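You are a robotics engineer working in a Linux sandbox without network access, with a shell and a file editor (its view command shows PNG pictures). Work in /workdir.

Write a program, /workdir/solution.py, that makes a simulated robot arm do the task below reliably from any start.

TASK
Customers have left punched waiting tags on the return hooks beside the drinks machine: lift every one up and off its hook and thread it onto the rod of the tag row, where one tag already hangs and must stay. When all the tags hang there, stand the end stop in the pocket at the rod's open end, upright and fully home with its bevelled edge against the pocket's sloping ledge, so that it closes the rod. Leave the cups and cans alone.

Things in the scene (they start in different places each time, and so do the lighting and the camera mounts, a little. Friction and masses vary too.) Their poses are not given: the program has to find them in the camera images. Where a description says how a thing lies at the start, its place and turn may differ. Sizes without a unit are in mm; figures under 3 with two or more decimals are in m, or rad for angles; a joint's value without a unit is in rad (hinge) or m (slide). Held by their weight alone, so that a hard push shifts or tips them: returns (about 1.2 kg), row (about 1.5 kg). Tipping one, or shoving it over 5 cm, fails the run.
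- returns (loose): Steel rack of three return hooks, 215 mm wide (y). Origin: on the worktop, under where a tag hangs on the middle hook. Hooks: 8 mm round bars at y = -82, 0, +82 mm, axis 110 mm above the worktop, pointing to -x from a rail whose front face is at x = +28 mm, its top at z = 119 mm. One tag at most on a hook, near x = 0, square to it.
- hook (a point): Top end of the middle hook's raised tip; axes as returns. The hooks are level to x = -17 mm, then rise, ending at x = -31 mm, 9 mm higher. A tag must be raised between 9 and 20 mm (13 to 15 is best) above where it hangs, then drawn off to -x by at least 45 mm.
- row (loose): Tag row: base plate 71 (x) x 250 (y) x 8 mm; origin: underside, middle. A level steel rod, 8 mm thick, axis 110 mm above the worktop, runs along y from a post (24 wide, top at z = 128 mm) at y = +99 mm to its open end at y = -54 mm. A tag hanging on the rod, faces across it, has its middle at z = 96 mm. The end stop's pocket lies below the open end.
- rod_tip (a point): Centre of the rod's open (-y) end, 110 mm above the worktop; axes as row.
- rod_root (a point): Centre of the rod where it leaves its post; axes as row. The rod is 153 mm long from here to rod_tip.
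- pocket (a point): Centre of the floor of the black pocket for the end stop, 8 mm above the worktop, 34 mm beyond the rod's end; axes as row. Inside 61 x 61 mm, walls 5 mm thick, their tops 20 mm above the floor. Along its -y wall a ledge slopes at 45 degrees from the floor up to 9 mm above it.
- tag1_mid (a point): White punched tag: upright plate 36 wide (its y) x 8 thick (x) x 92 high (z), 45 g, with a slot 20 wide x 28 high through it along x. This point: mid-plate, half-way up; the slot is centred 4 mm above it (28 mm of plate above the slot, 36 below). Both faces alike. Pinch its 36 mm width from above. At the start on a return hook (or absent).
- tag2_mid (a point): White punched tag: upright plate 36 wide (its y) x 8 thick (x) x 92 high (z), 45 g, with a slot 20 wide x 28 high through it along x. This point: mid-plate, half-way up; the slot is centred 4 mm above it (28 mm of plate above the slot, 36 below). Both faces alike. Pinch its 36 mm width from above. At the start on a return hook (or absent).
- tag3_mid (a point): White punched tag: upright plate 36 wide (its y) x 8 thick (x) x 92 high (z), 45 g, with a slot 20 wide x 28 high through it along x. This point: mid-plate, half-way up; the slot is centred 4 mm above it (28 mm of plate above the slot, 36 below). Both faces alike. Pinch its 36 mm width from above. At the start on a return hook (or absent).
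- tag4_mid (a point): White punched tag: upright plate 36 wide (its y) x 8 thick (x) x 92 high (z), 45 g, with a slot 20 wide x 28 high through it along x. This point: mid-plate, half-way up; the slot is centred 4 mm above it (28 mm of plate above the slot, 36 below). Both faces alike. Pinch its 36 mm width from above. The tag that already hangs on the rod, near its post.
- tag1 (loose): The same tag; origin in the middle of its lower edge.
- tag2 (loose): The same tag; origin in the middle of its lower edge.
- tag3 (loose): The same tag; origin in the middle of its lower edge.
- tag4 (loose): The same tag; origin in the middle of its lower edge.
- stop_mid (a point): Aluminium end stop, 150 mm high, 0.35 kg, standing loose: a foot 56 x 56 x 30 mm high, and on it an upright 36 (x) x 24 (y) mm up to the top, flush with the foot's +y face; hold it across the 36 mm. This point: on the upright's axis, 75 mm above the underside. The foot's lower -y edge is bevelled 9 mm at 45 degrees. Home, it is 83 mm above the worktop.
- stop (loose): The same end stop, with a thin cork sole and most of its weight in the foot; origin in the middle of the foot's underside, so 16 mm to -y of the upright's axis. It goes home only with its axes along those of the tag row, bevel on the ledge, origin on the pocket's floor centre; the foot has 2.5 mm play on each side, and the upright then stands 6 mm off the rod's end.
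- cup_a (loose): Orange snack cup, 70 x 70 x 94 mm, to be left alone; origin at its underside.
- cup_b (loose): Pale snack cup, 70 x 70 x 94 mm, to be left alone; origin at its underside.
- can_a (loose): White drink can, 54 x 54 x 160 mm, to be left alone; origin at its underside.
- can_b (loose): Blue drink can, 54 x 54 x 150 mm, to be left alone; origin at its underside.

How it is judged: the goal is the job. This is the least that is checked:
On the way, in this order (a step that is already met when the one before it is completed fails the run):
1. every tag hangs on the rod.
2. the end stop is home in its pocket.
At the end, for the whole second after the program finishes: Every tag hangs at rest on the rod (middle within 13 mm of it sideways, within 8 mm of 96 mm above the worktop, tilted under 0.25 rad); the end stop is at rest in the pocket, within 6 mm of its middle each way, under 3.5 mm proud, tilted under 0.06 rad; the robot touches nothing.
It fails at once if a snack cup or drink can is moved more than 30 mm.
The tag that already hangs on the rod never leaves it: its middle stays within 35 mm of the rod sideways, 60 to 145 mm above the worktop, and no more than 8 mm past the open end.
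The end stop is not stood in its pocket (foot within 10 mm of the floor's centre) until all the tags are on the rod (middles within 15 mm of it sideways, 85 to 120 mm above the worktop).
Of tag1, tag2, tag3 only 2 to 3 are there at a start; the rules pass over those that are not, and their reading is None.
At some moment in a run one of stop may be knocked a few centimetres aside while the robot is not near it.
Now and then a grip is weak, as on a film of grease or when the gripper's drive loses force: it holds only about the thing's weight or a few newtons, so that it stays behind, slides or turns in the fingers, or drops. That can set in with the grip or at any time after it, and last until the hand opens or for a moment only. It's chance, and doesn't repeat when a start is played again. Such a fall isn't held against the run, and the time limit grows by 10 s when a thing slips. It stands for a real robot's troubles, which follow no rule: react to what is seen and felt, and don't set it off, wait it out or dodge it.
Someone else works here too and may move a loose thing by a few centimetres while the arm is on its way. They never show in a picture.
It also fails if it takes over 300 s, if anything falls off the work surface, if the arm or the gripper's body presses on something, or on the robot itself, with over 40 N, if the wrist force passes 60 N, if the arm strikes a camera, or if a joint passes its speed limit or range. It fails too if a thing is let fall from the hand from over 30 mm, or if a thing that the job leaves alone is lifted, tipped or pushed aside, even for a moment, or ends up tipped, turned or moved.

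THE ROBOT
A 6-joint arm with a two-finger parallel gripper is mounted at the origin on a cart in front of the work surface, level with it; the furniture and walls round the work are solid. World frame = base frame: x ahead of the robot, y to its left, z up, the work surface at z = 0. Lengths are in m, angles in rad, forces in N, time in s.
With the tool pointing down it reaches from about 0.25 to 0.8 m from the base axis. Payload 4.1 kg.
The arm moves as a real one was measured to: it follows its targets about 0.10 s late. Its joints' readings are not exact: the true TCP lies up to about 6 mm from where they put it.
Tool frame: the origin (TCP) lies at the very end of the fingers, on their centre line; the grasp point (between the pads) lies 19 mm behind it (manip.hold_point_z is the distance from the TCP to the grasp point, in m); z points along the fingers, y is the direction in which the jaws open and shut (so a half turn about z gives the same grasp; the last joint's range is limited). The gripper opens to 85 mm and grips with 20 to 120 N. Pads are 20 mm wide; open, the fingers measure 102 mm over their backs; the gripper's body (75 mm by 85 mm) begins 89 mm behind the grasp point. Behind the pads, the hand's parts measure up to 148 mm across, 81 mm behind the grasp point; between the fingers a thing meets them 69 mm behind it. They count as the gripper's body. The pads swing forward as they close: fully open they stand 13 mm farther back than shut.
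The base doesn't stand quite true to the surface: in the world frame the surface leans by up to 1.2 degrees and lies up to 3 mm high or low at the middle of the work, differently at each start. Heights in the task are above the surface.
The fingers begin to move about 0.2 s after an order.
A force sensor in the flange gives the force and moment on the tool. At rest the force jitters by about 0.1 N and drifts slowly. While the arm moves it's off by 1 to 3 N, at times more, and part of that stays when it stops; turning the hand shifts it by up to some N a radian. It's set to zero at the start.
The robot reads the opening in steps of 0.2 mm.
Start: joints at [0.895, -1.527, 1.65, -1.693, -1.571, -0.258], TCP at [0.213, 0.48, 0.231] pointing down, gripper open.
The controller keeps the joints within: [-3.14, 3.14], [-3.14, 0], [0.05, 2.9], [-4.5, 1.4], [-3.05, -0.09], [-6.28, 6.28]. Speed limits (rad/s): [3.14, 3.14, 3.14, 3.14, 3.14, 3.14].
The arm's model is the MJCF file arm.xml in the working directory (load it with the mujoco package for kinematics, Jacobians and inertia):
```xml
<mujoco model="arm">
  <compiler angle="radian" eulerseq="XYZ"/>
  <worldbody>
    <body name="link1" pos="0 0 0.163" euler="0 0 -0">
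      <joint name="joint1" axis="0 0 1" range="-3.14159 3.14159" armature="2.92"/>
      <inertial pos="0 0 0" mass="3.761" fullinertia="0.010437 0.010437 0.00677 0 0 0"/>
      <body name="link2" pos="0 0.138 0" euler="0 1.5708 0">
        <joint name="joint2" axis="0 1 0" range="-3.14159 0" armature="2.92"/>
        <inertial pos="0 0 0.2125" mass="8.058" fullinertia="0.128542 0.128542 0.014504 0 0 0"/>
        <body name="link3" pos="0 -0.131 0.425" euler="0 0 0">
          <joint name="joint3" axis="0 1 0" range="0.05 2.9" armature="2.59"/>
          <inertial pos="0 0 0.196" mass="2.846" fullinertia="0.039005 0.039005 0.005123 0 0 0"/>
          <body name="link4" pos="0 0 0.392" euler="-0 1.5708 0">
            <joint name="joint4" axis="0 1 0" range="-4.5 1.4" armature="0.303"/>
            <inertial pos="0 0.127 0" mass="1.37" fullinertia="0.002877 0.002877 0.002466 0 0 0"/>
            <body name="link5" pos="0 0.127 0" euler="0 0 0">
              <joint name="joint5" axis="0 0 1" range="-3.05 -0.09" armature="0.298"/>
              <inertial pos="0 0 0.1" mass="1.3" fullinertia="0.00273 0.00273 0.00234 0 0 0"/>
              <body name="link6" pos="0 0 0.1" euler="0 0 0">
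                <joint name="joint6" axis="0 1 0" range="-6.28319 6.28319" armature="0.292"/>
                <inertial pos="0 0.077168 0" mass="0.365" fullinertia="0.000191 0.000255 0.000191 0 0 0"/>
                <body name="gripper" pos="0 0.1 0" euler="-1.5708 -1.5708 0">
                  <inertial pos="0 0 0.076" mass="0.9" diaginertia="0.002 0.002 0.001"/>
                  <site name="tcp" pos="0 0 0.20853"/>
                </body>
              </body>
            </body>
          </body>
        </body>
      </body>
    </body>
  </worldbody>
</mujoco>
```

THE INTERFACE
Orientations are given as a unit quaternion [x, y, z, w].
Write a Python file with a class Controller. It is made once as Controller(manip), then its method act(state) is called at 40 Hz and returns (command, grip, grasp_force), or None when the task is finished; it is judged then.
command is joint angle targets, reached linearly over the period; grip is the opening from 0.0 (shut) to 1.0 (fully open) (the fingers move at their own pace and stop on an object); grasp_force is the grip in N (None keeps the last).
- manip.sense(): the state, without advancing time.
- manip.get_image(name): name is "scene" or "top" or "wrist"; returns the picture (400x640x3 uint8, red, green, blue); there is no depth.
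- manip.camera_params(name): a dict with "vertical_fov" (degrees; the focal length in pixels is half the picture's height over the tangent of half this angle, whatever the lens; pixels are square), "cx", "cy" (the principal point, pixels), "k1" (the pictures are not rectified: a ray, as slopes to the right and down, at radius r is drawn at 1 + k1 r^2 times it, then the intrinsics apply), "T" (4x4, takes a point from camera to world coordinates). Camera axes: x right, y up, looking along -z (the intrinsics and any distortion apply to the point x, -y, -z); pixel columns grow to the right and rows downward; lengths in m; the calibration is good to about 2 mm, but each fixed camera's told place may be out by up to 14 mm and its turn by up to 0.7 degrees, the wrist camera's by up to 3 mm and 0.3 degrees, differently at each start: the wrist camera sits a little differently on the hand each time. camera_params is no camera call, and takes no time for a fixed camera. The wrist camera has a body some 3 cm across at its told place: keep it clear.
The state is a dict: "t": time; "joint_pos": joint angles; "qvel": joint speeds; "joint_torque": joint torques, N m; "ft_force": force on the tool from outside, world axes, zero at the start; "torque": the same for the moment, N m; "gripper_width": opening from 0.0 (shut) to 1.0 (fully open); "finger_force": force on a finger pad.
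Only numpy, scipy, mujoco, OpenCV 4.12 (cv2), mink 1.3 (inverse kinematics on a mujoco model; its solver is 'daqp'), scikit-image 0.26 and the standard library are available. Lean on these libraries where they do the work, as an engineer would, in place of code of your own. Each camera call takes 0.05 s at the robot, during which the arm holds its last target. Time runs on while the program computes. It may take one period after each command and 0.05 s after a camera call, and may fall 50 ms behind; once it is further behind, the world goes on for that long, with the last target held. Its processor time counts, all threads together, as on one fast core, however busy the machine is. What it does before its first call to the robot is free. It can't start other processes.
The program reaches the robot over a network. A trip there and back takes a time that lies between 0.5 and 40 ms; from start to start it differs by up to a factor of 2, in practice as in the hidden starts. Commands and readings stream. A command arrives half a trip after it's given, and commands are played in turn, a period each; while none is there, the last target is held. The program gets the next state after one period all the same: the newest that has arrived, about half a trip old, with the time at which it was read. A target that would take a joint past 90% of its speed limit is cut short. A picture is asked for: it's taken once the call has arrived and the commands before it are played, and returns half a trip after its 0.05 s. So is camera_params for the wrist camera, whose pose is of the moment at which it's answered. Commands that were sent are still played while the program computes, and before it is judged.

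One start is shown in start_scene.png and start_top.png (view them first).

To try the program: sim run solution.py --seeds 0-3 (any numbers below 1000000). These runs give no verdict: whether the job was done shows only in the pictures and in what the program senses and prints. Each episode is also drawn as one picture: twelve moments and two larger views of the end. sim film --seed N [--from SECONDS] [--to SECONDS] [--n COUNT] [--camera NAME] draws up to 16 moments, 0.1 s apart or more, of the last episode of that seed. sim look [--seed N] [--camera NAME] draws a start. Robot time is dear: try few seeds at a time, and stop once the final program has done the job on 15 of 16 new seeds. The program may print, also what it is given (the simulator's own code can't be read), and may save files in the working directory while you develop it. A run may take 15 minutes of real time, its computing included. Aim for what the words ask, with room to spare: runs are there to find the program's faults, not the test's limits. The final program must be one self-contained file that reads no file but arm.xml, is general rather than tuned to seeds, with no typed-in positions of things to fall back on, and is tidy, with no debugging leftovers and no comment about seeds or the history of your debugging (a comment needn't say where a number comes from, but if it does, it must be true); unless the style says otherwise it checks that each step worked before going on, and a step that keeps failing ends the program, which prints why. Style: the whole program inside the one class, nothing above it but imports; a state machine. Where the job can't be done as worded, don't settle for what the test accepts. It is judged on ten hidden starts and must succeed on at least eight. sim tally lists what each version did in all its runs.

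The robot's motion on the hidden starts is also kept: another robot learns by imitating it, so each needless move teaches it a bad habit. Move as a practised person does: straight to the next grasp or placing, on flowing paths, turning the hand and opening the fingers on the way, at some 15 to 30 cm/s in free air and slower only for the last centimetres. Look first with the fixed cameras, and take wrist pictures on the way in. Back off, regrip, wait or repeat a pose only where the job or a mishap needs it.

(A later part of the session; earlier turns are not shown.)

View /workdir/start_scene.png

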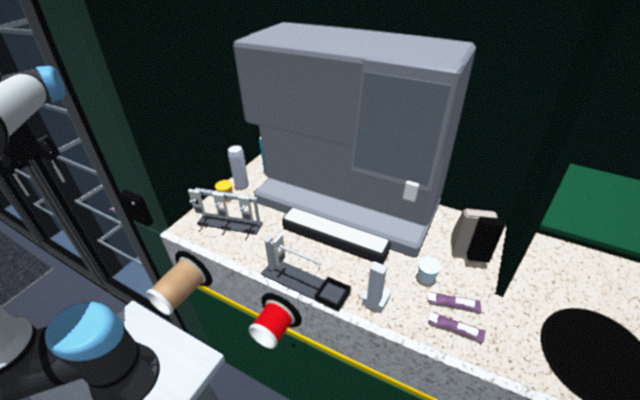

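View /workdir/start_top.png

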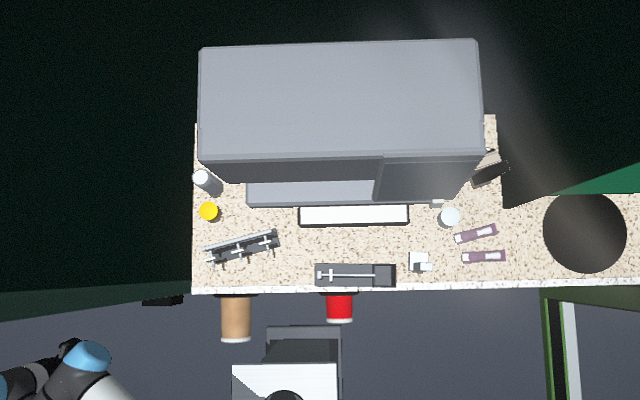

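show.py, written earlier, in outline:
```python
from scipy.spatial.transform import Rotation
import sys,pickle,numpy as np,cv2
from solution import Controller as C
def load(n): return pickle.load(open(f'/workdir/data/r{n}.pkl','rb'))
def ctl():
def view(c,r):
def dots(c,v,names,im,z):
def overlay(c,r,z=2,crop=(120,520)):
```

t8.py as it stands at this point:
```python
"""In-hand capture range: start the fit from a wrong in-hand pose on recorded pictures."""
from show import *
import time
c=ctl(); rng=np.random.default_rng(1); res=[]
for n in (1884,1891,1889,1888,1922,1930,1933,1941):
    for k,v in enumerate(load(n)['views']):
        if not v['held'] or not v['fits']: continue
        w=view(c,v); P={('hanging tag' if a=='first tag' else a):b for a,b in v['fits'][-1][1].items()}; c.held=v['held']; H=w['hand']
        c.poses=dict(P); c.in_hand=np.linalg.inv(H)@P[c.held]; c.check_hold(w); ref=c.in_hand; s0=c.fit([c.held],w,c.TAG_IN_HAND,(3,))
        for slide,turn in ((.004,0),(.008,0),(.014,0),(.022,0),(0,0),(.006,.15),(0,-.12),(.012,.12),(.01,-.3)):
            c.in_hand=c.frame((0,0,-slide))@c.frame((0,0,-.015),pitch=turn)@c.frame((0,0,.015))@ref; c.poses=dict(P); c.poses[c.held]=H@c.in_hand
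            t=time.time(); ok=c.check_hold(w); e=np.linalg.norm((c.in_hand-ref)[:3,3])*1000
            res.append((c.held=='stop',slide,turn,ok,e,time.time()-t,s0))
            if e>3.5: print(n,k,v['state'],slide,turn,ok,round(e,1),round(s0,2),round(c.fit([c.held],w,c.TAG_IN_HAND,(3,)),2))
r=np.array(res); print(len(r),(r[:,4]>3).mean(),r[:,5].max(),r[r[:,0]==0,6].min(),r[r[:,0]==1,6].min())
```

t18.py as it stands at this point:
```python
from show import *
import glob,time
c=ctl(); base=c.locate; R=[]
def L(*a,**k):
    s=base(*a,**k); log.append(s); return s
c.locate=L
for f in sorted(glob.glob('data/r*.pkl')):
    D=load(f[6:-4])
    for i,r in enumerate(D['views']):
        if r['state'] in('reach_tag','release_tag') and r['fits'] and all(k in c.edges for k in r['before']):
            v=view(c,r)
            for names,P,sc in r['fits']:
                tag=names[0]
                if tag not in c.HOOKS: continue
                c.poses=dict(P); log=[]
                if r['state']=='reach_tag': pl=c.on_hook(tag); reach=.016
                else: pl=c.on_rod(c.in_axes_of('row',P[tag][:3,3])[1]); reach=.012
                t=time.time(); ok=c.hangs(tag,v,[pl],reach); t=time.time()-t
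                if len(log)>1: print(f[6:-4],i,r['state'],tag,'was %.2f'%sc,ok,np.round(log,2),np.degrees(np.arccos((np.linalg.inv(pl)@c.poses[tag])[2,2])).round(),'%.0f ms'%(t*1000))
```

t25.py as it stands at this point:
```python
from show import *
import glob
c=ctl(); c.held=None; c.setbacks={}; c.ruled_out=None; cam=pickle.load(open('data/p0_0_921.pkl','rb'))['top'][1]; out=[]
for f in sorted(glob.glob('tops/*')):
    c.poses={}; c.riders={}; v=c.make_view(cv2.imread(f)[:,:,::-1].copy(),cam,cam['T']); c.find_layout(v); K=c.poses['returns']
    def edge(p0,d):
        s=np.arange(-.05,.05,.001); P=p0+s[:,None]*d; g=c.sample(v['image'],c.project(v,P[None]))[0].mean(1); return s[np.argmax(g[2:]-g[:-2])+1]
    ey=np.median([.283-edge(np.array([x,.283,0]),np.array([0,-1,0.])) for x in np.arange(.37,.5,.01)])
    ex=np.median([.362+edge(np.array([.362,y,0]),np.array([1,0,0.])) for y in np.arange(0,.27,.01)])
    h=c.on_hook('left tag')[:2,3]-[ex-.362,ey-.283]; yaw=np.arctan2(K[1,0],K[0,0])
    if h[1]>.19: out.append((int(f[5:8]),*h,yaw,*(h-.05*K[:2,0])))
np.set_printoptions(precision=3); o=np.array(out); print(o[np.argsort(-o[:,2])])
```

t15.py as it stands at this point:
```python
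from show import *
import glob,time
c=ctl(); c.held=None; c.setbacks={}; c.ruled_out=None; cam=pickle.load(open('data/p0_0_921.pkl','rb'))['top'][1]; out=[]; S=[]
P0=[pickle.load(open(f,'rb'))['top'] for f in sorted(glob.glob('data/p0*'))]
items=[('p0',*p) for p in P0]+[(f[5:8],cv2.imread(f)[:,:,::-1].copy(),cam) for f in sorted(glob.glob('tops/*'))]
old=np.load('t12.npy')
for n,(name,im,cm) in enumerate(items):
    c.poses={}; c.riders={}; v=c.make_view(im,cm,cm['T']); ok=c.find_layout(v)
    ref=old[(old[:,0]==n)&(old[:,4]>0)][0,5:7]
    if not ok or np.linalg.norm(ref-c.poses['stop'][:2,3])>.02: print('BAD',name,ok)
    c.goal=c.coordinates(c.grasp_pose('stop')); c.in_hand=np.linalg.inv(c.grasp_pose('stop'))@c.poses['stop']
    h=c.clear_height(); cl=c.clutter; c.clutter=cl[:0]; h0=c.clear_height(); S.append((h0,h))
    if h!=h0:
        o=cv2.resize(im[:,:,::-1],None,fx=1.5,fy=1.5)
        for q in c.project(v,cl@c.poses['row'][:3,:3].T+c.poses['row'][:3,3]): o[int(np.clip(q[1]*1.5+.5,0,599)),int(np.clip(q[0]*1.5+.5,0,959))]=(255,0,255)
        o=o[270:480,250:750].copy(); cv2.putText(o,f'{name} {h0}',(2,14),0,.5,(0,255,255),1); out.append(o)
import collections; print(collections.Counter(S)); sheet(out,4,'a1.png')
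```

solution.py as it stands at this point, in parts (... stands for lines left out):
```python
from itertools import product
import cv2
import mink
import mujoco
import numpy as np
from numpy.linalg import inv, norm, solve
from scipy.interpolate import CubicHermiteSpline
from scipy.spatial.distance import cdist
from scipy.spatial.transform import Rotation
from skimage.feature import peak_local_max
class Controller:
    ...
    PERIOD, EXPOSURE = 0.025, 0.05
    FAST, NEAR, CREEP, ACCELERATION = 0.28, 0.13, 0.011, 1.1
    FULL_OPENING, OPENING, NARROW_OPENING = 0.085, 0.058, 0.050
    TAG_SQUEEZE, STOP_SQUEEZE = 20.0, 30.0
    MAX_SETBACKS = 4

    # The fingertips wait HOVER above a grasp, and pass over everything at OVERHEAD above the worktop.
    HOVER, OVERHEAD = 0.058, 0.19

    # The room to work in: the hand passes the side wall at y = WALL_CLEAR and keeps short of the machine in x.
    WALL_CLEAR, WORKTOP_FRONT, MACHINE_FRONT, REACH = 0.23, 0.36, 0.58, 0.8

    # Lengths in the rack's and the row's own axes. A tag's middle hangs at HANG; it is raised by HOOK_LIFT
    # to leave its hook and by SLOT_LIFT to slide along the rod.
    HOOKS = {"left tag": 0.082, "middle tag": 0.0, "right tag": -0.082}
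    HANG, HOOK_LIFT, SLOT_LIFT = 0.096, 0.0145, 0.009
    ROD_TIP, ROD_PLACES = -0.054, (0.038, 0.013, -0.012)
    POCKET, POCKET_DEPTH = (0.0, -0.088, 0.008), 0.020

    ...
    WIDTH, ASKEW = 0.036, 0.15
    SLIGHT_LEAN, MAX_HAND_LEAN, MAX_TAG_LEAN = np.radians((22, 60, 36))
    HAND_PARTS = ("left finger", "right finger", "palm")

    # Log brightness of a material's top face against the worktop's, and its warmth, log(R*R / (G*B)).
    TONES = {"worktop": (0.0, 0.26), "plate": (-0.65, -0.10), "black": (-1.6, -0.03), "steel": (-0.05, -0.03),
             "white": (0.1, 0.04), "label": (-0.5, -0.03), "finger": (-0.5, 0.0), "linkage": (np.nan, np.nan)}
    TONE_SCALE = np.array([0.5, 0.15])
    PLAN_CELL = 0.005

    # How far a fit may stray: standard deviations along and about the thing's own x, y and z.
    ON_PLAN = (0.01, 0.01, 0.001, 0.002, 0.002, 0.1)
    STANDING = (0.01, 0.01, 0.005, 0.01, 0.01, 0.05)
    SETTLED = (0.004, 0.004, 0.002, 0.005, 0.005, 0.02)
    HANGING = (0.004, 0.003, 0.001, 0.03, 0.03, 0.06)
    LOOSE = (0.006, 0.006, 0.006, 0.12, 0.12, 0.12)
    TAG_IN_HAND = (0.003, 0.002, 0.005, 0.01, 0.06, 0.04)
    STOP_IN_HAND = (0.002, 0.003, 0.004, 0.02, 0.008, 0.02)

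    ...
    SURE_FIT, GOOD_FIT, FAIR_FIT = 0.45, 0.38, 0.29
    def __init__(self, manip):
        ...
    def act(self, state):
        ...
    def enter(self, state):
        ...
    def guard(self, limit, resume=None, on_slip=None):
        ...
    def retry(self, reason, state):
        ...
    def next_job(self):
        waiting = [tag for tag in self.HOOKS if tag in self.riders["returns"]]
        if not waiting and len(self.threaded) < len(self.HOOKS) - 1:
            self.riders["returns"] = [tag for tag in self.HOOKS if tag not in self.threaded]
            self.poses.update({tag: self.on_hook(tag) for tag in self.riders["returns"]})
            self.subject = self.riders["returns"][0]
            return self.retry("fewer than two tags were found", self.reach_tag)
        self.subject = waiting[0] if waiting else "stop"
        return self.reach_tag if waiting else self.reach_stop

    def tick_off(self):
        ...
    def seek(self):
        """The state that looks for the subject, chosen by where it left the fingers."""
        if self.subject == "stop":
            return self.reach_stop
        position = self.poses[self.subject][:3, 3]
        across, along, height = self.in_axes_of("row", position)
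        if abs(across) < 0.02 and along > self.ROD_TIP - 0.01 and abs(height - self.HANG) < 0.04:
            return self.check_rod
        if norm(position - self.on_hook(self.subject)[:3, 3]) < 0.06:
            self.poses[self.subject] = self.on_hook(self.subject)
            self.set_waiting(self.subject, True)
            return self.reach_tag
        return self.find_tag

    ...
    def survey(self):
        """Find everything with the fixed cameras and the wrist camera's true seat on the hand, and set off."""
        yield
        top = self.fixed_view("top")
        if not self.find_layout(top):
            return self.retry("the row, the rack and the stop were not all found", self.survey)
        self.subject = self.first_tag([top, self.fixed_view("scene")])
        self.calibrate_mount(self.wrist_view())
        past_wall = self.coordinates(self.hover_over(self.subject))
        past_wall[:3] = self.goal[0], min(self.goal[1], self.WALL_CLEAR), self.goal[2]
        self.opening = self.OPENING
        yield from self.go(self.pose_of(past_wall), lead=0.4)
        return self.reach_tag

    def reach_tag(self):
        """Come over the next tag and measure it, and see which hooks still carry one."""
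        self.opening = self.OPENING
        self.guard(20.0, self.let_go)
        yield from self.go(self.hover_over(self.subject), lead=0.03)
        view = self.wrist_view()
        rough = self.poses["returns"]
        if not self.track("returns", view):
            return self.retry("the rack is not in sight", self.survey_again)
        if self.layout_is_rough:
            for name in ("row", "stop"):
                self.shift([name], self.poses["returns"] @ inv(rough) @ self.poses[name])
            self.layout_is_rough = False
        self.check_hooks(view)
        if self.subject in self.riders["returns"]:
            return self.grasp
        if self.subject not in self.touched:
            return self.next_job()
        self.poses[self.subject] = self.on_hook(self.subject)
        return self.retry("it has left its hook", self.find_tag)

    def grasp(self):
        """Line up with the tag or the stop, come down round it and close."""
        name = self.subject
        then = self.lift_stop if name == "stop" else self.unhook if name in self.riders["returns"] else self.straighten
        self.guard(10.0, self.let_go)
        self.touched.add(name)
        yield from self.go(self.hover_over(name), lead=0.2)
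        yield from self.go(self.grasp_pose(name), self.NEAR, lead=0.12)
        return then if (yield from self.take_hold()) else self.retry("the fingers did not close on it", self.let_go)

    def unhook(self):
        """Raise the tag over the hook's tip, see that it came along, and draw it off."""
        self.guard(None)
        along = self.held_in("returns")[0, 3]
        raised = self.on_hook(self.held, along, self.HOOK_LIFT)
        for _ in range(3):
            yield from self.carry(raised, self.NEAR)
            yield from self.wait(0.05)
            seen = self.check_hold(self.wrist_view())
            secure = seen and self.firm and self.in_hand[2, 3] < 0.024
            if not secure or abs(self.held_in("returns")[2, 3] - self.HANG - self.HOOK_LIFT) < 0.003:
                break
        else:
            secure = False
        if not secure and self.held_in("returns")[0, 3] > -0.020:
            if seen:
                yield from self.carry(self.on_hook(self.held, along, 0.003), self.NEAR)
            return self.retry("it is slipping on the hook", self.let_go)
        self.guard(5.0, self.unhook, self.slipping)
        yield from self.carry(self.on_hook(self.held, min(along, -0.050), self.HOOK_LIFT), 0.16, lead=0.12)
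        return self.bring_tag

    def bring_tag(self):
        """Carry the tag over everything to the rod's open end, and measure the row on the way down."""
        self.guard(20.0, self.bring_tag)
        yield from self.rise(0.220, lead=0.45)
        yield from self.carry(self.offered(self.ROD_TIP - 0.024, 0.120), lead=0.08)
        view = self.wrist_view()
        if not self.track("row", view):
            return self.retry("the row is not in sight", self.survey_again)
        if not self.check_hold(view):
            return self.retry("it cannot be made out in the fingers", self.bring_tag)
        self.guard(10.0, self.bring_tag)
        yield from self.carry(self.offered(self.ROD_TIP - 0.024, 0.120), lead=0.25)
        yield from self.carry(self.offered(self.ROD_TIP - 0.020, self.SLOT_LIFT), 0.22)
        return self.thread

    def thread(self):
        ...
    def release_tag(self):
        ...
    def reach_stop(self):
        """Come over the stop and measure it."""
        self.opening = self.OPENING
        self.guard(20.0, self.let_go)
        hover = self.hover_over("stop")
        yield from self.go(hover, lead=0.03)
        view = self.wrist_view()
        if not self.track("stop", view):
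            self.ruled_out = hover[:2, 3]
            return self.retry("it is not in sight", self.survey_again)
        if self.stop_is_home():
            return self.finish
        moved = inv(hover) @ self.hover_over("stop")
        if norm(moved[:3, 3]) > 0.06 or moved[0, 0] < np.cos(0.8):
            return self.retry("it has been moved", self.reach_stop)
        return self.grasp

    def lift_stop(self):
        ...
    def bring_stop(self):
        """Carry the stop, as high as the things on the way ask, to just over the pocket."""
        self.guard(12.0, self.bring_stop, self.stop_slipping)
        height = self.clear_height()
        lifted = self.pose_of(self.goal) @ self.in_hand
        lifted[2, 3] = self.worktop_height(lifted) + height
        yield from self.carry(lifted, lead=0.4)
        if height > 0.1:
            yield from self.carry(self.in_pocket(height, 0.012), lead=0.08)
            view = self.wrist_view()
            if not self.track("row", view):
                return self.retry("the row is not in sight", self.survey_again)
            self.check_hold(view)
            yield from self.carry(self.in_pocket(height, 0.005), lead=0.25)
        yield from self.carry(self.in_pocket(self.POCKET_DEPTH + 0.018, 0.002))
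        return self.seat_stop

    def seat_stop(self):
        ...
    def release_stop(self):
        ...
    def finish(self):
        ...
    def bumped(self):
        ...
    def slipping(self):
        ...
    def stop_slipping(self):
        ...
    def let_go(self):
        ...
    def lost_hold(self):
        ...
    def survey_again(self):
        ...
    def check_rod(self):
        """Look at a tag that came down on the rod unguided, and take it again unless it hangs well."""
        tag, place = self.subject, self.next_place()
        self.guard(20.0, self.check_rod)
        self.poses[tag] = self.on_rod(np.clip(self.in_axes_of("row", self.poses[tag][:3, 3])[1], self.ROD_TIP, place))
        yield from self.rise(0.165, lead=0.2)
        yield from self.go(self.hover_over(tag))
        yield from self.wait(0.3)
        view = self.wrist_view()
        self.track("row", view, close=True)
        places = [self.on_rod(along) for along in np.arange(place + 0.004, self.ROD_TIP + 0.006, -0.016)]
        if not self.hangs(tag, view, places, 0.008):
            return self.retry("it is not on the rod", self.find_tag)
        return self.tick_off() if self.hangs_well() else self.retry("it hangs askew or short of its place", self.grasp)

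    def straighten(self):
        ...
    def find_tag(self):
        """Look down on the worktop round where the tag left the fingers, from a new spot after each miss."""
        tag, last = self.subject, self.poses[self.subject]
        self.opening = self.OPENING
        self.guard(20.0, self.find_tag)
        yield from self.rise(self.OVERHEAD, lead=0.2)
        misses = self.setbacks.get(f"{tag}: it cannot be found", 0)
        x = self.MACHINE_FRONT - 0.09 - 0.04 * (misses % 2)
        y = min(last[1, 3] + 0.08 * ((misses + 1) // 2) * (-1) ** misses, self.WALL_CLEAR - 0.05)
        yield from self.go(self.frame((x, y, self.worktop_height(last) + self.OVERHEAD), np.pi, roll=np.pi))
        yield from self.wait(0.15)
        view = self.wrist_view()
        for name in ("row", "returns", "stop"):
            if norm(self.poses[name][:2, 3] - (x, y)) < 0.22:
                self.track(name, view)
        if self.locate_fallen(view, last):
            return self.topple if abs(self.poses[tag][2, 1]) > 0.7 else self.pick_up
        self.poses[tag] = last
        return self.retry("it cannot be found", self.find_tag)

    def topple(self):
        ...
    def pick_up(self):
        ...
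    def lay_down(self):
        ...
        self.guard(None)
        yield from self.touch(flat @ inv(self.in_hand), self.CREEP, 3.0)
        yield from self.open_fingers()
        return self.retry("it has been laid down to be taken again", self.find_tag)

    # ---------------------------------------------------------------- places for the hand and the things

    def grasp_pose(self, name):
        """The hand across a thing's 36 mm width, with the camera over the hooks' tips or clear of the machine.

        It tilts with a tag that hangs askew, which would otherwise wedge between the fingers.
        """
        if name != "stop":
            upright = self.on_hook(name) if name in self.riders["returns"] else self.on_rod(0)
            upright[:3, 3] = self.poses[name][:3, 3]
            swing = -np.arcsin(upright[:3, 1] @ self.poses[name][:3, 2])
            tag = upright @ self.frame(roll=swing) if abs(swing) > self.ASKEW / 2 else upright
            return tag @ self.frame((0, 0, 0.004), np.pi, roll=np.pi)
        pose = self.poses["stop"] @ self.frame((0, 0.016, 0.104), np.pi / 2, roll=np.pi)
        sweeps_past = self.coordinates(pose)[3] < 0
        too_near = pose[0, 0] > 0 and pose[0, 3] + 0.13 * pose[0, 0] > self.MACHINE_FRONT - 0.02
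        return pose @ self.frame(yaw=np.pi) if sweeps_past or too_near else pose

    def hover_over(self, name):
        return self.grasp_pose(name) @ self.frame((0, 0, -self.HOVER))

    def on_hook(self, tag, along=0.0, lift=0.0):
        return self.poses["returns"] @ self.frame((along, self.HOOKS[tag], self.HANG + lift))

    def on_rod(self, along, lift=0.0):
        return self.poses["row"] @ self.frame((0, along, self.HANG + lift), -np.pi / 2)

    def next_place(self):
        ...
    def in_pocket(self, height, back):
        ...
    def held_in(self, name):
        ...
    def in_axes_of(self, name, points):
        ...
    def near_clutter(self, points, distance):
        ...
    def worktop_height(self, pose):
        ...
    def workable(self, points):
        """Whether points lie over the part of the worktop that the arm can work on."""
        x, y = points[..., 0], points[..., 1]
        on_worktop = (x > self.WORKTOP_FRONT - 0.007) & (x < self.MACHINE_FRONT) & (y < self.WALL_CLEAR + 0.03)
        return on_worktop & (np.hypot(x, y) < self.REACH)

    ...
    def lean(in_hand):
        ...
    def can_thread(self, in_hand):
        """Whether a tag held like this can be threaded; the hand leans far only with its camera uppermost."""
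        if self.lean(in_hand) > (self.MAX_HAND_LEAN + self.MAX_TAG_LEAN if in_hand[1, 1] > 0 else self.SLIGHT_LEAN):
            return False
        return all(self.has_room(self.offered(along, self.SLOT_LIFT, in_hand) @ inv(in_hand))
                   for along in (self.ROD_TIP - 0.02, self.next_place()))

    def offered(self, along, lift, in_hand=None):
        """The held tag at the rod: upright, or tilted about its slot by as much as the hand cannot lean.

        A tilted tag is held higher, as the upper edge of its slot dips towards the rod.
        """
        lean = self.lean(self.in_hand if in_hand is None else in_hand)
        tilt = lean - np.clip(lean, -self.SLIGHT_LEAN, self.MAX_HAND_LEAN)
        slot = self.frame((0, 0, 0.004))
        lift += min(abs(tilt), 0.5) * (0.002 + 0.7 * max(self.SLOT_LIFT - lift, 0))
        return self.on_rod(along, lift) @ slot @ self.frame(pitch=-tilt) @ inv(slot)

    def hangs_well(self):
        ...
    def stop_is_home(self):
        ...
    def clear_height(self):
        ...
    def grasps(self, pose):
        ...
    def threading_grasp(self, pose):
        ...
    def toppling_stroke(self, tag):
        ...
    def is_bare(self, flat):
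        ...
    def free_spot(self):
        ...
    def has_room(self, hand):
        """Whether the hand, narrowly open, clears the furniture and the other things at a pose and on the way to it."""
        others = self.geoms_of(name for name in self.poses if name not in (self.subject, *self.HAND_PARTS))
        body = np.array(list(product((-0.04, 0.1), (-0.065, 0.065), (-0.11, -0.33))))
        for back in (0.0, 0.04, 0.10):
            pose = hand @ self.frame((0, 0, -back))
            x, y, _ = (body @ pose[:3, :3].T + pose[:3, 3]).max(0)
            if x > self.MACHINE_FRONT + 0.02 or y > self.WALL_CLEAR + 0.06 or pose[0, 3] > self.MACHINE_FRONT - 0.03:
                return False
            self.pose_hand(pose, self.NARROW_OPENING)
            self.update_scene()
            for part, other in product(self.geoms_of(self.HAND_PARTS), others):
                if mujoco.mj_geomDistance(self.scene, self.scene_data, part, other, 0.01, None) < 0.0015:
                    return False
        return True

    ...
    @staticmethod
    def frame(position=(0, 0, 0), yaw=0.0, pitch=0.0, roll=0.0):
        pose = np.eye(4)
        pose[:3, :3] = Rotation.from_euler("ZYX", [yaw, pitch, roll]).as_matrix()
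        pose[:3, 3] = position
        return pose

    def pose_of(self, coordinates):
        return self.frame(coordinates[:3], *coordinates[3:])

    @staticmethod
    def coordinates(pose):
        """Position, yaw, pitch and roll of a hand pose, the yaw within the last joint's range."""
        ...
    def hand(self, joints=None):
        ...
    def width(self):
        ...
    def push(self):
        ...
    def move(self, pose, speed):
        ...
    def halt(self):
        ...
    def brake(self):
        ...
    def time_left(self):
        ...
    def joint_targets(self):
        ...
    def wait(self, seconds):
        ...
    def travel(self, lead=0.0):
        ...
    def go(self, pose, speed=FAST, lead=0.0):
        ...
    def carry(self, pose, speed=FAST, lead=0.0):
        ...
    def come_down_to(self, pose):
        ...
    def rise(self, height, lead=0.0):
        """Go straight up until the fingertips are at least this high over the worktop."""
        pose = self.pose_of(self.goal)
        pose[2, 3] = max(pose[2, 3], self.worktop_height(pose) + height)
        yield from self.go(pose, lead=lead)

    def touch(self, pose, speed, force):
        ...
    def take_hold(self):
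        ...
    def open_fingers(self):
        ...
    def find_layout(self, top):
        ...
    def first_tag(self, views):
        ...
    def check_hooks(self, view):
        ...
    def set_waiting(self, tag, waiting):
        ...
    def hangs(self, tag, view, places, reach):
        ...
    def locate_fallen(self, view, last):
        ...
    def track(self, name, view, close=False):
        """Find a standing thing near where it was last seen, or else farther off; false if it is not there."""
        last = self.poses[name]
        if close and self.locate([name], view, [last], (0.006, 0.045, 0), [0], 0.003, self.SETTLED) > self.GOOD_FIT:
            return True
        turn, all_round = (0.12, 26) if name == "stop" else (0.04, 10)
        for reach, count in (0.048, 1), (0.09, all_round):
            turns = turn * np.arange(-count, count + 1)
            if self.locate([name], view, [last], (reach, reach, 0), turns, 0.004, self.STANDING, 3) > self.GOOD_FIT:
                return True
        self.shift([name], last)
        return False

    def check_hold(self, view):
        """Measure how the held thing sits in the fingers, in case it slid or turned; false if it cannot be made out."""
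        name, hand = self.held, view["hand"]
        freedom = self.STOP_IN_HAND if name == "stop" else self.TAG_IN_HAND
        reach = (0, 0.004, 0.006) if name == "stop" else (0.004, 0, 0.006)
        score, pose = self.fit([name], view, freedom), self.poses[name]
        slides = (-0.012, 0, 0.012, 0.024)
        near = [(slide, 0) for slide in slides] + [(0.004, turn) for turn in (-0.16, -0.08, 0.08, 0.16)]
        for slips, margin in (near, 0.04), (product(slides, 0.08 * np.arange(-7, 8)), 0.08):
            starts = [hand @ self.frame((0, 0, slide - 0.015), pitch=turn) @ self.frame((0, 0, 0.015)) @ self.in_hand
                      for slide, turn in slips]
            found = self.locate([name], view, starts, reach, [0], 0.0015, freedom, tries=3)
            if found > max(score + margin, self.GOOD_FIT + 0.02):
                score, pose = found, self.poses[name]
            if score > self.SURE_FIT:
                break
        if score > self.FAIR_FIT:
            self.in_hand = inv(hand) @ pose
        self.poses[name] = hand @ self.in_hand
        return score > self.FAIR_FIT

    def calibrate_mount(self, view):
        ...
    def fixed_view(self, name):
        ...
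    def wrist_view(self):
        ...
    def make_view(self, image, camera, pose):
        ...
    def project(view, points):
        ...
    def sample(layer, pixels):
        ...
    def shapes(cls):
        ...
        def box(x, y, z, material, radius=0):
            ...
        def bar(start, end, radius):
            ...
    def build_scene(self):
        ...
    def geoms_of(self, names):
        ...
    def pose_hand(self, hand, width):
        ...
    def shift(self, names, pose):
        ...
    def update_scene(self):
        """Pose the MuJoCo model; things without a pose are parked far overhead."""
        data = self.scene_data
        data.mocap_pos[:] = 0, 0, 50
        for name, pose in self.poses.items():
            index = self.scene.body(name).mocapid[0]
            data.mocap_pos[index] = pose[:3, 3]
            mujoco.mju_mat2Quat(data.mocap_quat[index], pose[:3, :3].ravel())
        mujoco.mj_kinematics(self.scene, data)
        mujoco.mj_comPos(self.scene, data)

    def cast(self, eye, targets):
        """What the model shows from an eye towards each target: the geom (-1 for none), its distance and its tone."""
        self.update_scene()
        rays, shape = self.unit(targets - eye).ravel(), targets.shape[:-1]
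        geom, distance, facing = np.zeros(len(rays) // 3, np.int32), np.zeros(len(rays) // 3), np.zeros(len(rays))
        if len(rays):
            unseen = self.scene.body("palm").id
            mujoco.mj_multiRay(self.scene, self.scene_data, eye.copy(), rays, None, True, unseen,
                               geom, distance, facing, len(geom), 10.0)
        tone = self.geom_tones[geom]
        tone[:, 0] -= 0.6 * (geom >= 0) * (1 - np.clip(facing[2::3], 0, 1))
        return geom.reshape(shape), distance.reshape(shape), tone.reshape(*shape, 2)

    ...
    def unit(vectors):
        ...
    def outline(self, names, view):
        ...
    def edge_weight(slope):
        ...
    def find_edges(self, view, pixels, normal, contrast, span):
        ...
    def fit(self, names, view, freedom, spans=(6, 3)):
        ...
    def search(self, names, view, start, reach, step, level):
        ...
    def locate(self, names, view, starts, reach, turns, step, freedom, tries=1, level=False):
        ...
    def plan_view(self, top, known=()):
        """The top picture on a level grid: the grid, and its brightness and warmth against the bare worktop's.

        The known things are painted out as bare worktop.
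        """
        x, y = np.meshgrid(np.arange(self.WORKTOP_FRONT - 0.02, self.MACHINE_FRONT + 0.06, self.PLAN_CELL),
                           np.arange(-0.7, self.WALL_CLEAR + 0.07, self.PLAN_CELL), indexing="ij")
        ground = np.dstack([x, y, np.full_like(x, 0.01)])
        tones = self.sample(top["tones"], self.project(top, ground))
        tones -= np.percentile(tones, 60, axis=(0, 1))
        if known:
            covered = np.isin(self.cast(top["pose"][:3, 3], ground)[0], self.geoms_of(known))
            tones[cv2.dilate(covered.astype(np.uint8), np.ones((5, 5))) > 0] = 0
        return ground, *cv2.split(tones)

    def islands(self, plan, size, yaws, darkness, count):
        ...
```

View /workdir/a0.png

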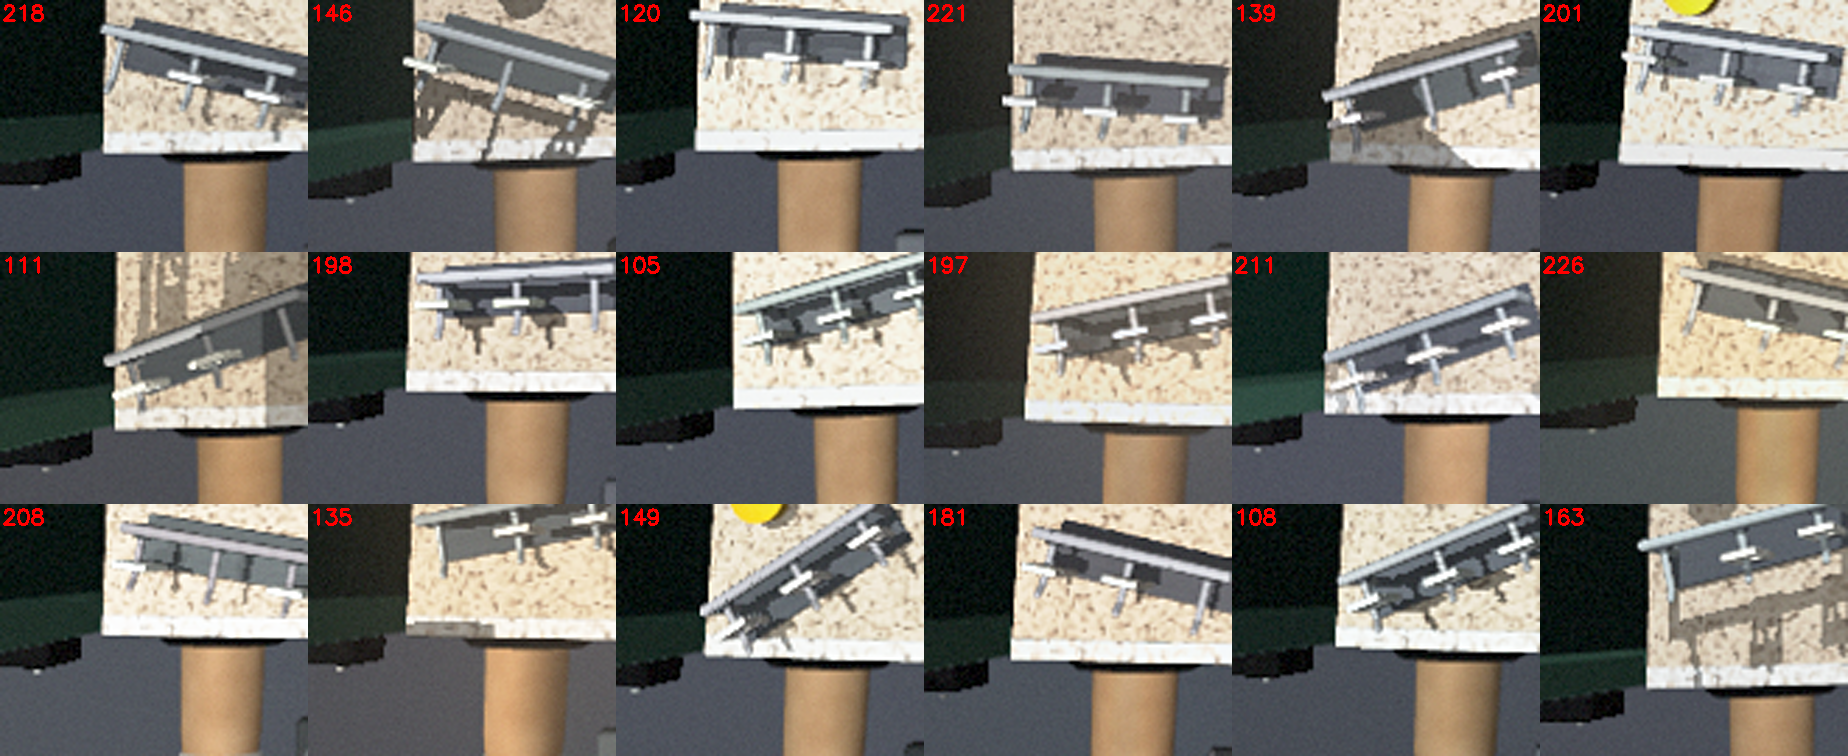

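```bash
cd /workdir && sed -e "s/h=c.on_hook('left tag')\[:2,3\]/K=c.poses['row']; h=c.on_rod(.038)[:2,3]/; s/h\[1\]>.19/h[1]>.15/" t25.py > t26.py && python3 t26.py; python3 show.py 2428 | grep " row "; python3 -c "
from show import *
print(load(6416)['views'][5]['mount'])"; python3 show.py 2428 14 15 16
```

View /workdir/a0.png

```text
[[101.      0.488   0.184  -0.087   0.438   0.188]
 [130.      0.485   0.18    0.002   0.435   0.18 ]
 [223.      0.476   0.177   0.04    0.426   0.175]
 [134.      0.471   0.174   0.047   0.421   0.172]
 [118.      0.469   0.174   0.133   0.419   0.167]
 [224.      0.513   0.173   0.075   0.463   0.17 ]
 [128.      0.451   0.172   0.145   0.401   0.165]
 [165.      0.508   0.172  -0.067   0.458   0.175]
 [100.      0.461   0.172  -0.197   0.412   0.181]
 [141.      0.519   0.17   -0.107   0.469   0.175]
 [106.      0.508   0.167  -0.15    0.459   0.175]
 [172.      0.427   0.167   0.001   0.377   0.167]
 [124.      0.425   0.166   0.021   0.375   0.165]
 [212.      0.539   0.162   0.024   0.489   0.161]
 [123.      0.47    0.162  -0.127   0.42    0.169]
 [142.      0.49    0.162  -0.152   0.44    0.17 ]
 [110.      0.446   0.16    0.034   0.396   0.158]
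 [210.      0.45    0.159  -0.021   0.4     0.16 ]
 [157.      0.528   0.158   0.058   0.478   0.156]
 [158.      0.454   0.157   0.14    0.405   0.15 ]
 [152.      0.525   0.157  -0.098   0.475   0.162]
 [148.      0.452   0.155  -0.142   0.402   0.162]
 [161.      0.519   0.154  -0.109   0.469   0.159]
 [182.      0.427   0.153   0.151   0.378   0.146]
 [173.      0.493   0.153  -0.139   0.444   0.16 ]
 [144.      0.493   0.153   0.113   0.444   0.147]
 [170.      0.56    0.153  -0.205   0.511   0.163]
 [156.      0.426   0.151   0.076   0.376   0.147]]
0.04    v0 row score 0.67 world [434.7 -201.0 0.1] [1.2 -0.0 -0.0] 60 ms
7.72    v5 row score 0.53 world [433.7 -216.9 -2.3] [-0.4 -0.4 -0.5] 45 ms
8.70    v6 row score 0.54 world [434.1 -216.2 -2.8] [-0.2 -0.3 -0.6] 12 ms
10.11    v7 middle tag score 0.38 row [0.0 37.4 96.1] [-90.1 -0.6 0.1] 12 ms
15.82    v10 row score 0.56 world [433.6 -216.9 -2.2] [-0.4 -0.3 -0.6] 40 ms
16.79    v11 row score 0.53 world [434.1 -216.2 -2.7] [-0.2 -0.3 -0.6] 12 ms
18.00    v12 right tag score 0.49 row [0.0 12.2 96.0] [-90.3 -0.2 -0.9] 12 ms
22.68    v15 row score 0.68 world [434.6 -215.9 -2.4] [-0.3 -0.4 -0.6] 12 ms
25.41    v16 row score 0.47 world [434.6 -215.5 -2.9] [-0.3 -0.5 -0.7] 4 ms
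[[ 0.    0.96  0.27  0.08]
 [ 1.   -0.   -0.   -0.02]
 [-0.    0.27 -0.96 -0.19]
 [ 0.    0.    0.    1.  ]]
```

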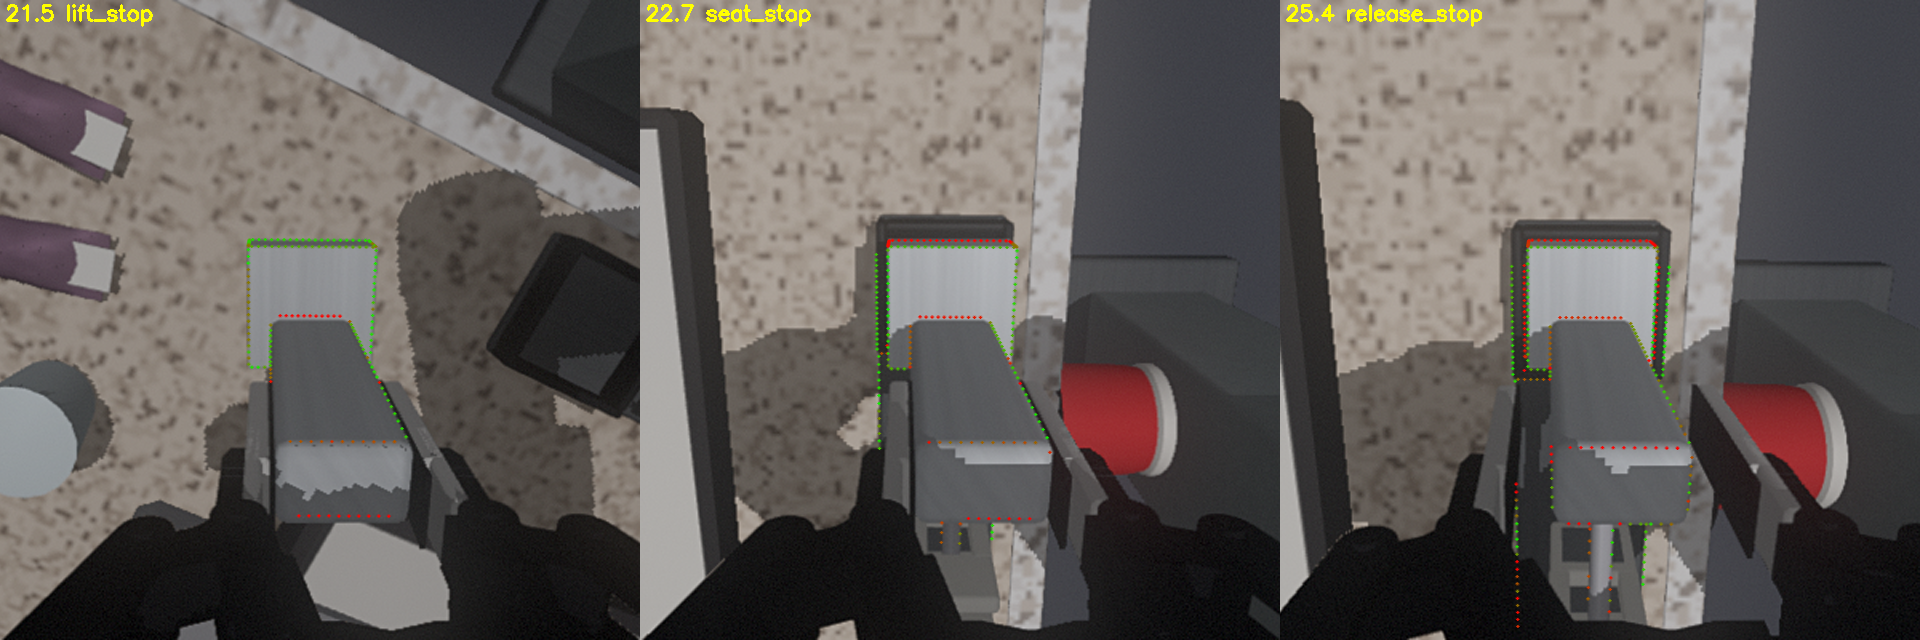

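```bash
cd /workdir && cat > t27.py <<'E'
from show import *
import mujoco
c=ctl(); r=load(2428)['views'][15]; v=view(c,r); c.poses=dict(r['fits'][-1][1]); eye=v['pose'][:3,3]
T=np.dstack([*np.meshgrid(eye[0]+np.arange(-.1,.1,.003),eye[1]+np.arange(-.1,.2,.003)),np.zeros((101,67))[:len(np.arange(-.1,.2,.003))]]).reshape(-1,3)
g,d,t=c.cast(eye,T); R=getattr(c,'SIDEWAYS',np.eye(4))[:3,:3]; one=np.zeros(1,np.int32); ref=[]
for p in T: mujoco.mj_ray(c.scene,c.scene_data,R@eye,R@c.unit(p-eye),None,True,c.scene.body('palm').id,one); ref.append(one[0])
print('rays',len(T),'hits',(np.array(ref)>=0).sum(),'differ',(g!=ref).sum(), t[g>=0].mean(0) if 0 else np.nanmean(t[g>=0],0))
E
python3 t27.py; python3 - <<'E'
s=open('/workdir/solution.py').read()
def rep(a,b,n=1):
    global s
    assert s.count(a)==n,(a,s.count(a))
    s=s.replace(a,b)
def cut(a,b,new):
    global s
    i=s.index(a); j=s.index(b,i); s=s[:i]+new+s[j:]
# rays
rep('''    PLAN_CELL = 0.005
''','''    PLAN_CELL = 0.005

    # The MuJoCo model of the things lies on its side, since mj_multiRay misses geoms that are straight below the eye.
    SIDEWAYS = np.array([[0.0, 0, -1, 0], [0, 1, 0, 0], [1, 0, 0, 0], [0, 0, 0, 1]])
''')
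rep('''"""Pose the MuJoCo model; things without a pose are parked far overhead."""''','''"""Pose the MuJoCo model; things without a pose are parked far away."""''')
rep('''            index = self.scene.body(name).mocapid[0]
''','''            index, pose = self.scene.body(name).mocapid[0], self.SIDEWAYS @ pose
''')
rep('''        rays, shape = self.unit(targets - eye).ravel(), targets.shape[:-1]
''','''        turn = self.SIDEWAYS[:3, :3]
        rays, shape = (self.unit(targets - eye) @ turn.T).ravel(), targets.shape[:-1]
''')
rep("self.scene_data, eye.copy(), rays","self.scene_data, turn @ eye, rays")
rep("np.clip(facing[2::3], 0, 1)","np.clip(facing.reshape(-1, 3) @ turn[:, 2], 0, 1)")
# post
cut('    # The room to work in','    # Lengths in the rack','''    # The furniture, with some margin: the worktop's x from its front edge to the machine, and the x and y of the
    # post at its front left corner. With the fingertips at y < LANE the whole hand passes that post.
    WORKTOP_FRONT, MACHINE_FRONT, POST, LANE = 0.36, 0.58, (0.413, 0.277), 0.195
    REACH = 0.8

    # The hand's outermost corners in its own axes: knuckles, body and camera.
    HAND_CORNERS = np.array([*product((-0.012, 0.012), (-0.074, 0.074), [-0.1]),
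                             *product((-0.038, 0.038), (-0.043, 0.043), (-0.11, -0.33)),
                             *product([0.095], (-0.035, 0.0), [-0.19])])

''')
cut('''        past_wall = self.coordinates''','''        return self.reach_tag

    def reach_tag''','''        turned = self.pose_of([*self.goal[:3], *self.coordinates(self.poses["returns"] @ self.frame(yaw=np.pi))[3:5], np.pi])
        self.opening = self.OPENING
        yield from self.go(self.in_lane(turned), lead=0.4)
'''.replace('''self.pose_of([*self.goal[:3], *self.coordinates(self.poses["returns"] @ self.frame(yaw=np.pi))[3:5], np.pi])''','''self.lookout(self.subject)
        turned[:3, 3] = self.goal[:3]'''))
rep('''        yield from self.go(self.hover_over(self.subject), lead=0.03)
        view = self.wrist_view()
        rough''','''        yield from self.go(self.lookout(self.subject), lead=0.03)
        view = self.wrist_view()
        rough''')
cut('    def grasp(self)','    def bring_tag','''    def grasp(self):
        """Line up with the tag or the stop, come down round it and close."""
        name = self.subject
        then = self.lift_stop if name == "stop" else self.unhook if name in self.riders["returns"] else self.straighten
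        hand, self.poses[name] = self.grasp_of(name)
        hover = hand @ self.frame((0, 0, -self.HOVER))
        self.guard(10.0, self.let_go)
        self.touched.add(name)
        if self.leans(hover):
            yield from self.go(self.in_lane(hover), lead=0.15)
        yield from self.go(hover, lead=0.2)
        yield from self.go(hand, self.NEAR, lead=0.12)
        return then if (yield from self.take_hold()) else self.retry("the fingers did not close on it", self.let_go)

    def unhook(self):
        """Raise the tag over the hook's tip, see that it came along, and draw it off."""
        self.guard(None)
        along = self.held_in("returns")[0, 3]
        way = along, min(along, -0.050)
        for _ in range(3):
            yield from self.carry(self.over_hook(way, self.HOOK_LIFT)[0], self.NEAR)
            yield from self.wait(0.05)
            seen = self.check_hold(self.wrist_view())
            secure = seen and self.firm and self.in_hand[2, 3] < 0.024
            if not secure or abs(self.held_in("returns")[2, 3] - self.HANG - self.HOOK_LIFT) < 0.003:
                break
        else:
            secure = False
        if not secure and along > -0.020:
            if seen:
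                yield from self.carry(self.over_hook([along], 0.003)[0], self.NEAR)
            return self.retry("it is slipping on the hook", self.let_go)
        self.guard(5.0, self.unhook, self.slipping)
        yield from self.carry(self.over_hook(way, self.HOOK_LIFT)[1], 0.16, lead=0.12)
        return self.bring_tag

''')
cut('    def grasp_pose','    def on_hook','''    def grasp_of(self, name):
        """The hand's pose across a thing's 36 mm width, and the thing's once it is pinched."""
        return (self.stop_grasp(), self.poses["stop"]) if name == "stop" else self.tag_grasp(name)

    def tag_grasp(self, tag):
        """The grasp on a hanging tag, camera towards the hook's tip or the rod's post.

        The hand tilts with a tag that hangs askew, which would otherwise wedge between the fingers,
        and leans away from the corner post if it must, swinging the tag a little on its hook.
        """
        hanging = self.on_hook(tag) if tag in self.riders["returns"] else self.on_rod(0)
        hanging[:3, 3] = self.poses[tag][:3, 3]
        swing = -np.arcsin(hanging[:3, 1] @ self.poses[tag][:3, 2])
        if abs(swing) > self.ASKEW / 2:
            hanging = hanging @ self.frame(roll=swing)
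        for roll, pitch in np.radians([(0, 0), (4, 0), (0, 8), (8, 0), (4, 14), (8, 20)]):
            pinched = hanging @ self.about(0.014, roll=roll)
            hand = pinched @ self.about(0.022, pitch=pitch) @ self.frame((0, 0, 0.004), np.pi, roll=np.pi)
            if self.clears_post(hand):
                break
        return hand, pinched

    def stop_grasp(self):
        """The hand on the stop's upright, turned about if its camera would otherwise come near the machine."""
        hand = self.poses["stop"] @ self.frame((0, 0.016, 0.104), np.pi / 2, roll=np.pi)
        sweeps_past = self.coordinates(hand)[3] < 0
        too_near = hand[0, 0] > 0 and hand[0, 3] + 0.13 * hand[0, 0] > self.MACHINE_FRONT - 0.02
        return hand @ self.frame(yaw=np.pi) if sweeps_past or too_near else hand

    def lookout(self, name):
        """Where the hand looks at a thing from on its way in: upright above it, and within the lane."""
        if name == "stop":
            return self.stop_grasp() @ self.frame((0, 0, -self.HOVER))
        hanging = self.on_hook(name) if name in self.riders["returns"] else self.on_rod(0)
        hanging[:3, 3] = self.poses[name][:3, 3]
        return self.in_lane(hanging @ self.frame((0, 0, 0.004 + self.HOVER), np.pi, roll=np.pi))

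    def in_lane(self, hand):
        return self.frame((0, min(self.LANE - hand[1, 3], 0), 0)) @ hand

    def clears_post(self, hand):
        x, y, _ = (self.HAND_CORNERS @ hand[:3, :3].T + hand[:3, 3]).T
        return ((x > self.POST[0]) | (y < self.POST[1])).all()

    def leans(self, hand):
        """Whether the hand stands noticeably out of square with the worktop."""
        return -hand[:3, 2] @ self.poses["row"][:3, 2] < np.cos(0.05)

    def over_hook(self, alongs, lift):
        """Poses of the held tag along its hook, swung about its slot as far as the hand needs to clear the post."""
        for roll in np.radians(np.arange(0, 25, 2)):
            poses = [self.on_hook(self.held, along, lift) @ self.about(0.004, roll=roll) for along in alongs]
            if all(self.clears_post(pose @ inv(self.in_hand)) for pose in poses):
                break
        return poses

''')
rep('''        slot = self.frame((0, 0, 0.004))
''','')
rep("@ slot @ self.frame(pitch=-tilt) @ inv(slot)","@ self.about(0.004, pitch=-tilt)")
rep('''    def pose_of(self''','''    def about(self, height, **angles):
        """A turn about the point at this height on a thing's z axis."""
        return self.frame((0, 0, height), **angles) @ self.frame((0, 0, -height))

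    def pose_of(self''')
rep('''[hand @ self.frame((0, 0, slide - 0.015), pitch=turn) @ self.frame((0, 0, 0.015)) @ self.in_hand''','''[hand @ self.frame((0, 0, slide)) @ self.about(-0.015, pitch=turn) @ self.in_hand''')
rep('hover = self.hover_over("stop")','hover = self.lookout("stop")')
rep('inv(hover) @ self.hover_over("stop")','inv(hover) @ self.lookout("stop")')
rep("yield from self.go(self.hover_over(tag))","yield from self.go(self.lookout(tag))")
rep("self.WALL_CLEAR - 0.05)","self.LANE)")
rep("(y < self.WALL_CLEAR + 0.03)","(y < self.POST[1] - 0.015)")
rep("np.arange(-0.7, self.WALL_CLEAR + 0.07, self.PLAN_CELL)","np.arange(-0.7, 0.3, self.PLAN_CELL)")
cut('''        body = np.array(list(product''','''                return False
            self.pose_hand''','''        for back in (0.0, 0.04, 0.10):
            pose = hand @ self.frame((0, 0, -back))
            reach = max((self.HAND_CORNERS @ pose[0, :3]).max(), 0.06 - 0.33 * pose[0, 2]) + pose[0, 3]
            if reach > self.MACHINE_FRONT + 0.025 or not self.clears_post(pose):
''')
rep('''        """Go straight up until the fingertips are at least this high over the worktop."""
        pose = self.pose_of(self.goal)
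        pose[2, 3] = max(pose[2, 3], self.worktop_height(pose) + height)
''','''        """Go up until the fingertips are this high over the worktop; a hand leaning by the post then leaves it."""
        pose = self.pose_of(self.goal)
        pose[2, 3] = max(pose[2, 3], self.worktop_height(pose) + height)
        if pose[1, 3] > self.LANE and self.leans(pose):
            yield from self.go(pose, lead=0.3)
            pose, lead = self.in_lane(pose), min(lead, 0.2)
''')
# the stop goes to the pocket without a look from above
cut('''            yield from self.carry(self.in_pocket(height, 0.012), lead=0.08)''','''        yield from self.carry(self.in_pocket(self.POCKET_DEPTH''','''            yield from self.carry(self.in_pocket(height, 0.004), lead=0.25)
''')
cut('''        if close and self.locate''','''        turn, all_round =''','''        for reach in ((0.004, 0.004, 0), (0.006, 0.044, 0)) if close else ():
            if self.locate([name], view, [last], reach, [0], 0.002, self.SETTLED) > self.GOOD_FIT:
                return True
        view = {**view, "least points": 120}
''')
open('/workdir/solution.py','w').write(s)
E
cd /workdir; python3 t27.py; grep -n "WALL_CLEAR\|hover_over\|grasp_pose" solution.py; awk 'length>120{print NR": "$0}' solution.py; sed -i "s/c.grasp_pose('stop')/c.stop_grasp()/g" t15.py; python3 t15.py & python3 t8.py & python3 t18.py | awk '{print $8,$9,$10,$11}' | sort | tail -8; wait
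```

```text
rays 6767 hits 1941 differ 132 [-0.49 -0.03]
rays 6767 hits 1941 differ 130 [-0.49 -0.03]
True [0.21 0.55] 14.0
True [0.21 0.55] 14.0
True [0.22 0.6 ]
True [0.22 0.6 ]
True [0.24 0.62] 21.0
True [0.24 0.62] 21.0
True [0.38 0.38] 1.0
True [0.38 0.38] 2.0
1891 13 unhook 0.022 0 True 3.7 0.46 0.5
1891 20 lift_stop 0.008 0 True 3.7 0.51 0.49
1888 5 thread 0.01 -0.3 True 9.8 0.61 0.34
1930 16 seat_stop 0.012 0.12 True 3.8 0.58 0.58
1933 3 unhook 0.012 0.12 True 4.2 0.56 0.56
1941 17 lift_stop 0 -0.12 False 14.1 0.44 0.13
783 0.019157088122605363 0.10539436340332031 0.44665554614800174 0.4079622300071313
Counter({(0.062, 0.062): 89, (0.142, 0.142): 54, (0.142, 0.17): 4, (0.062, 0.17): 1})
```

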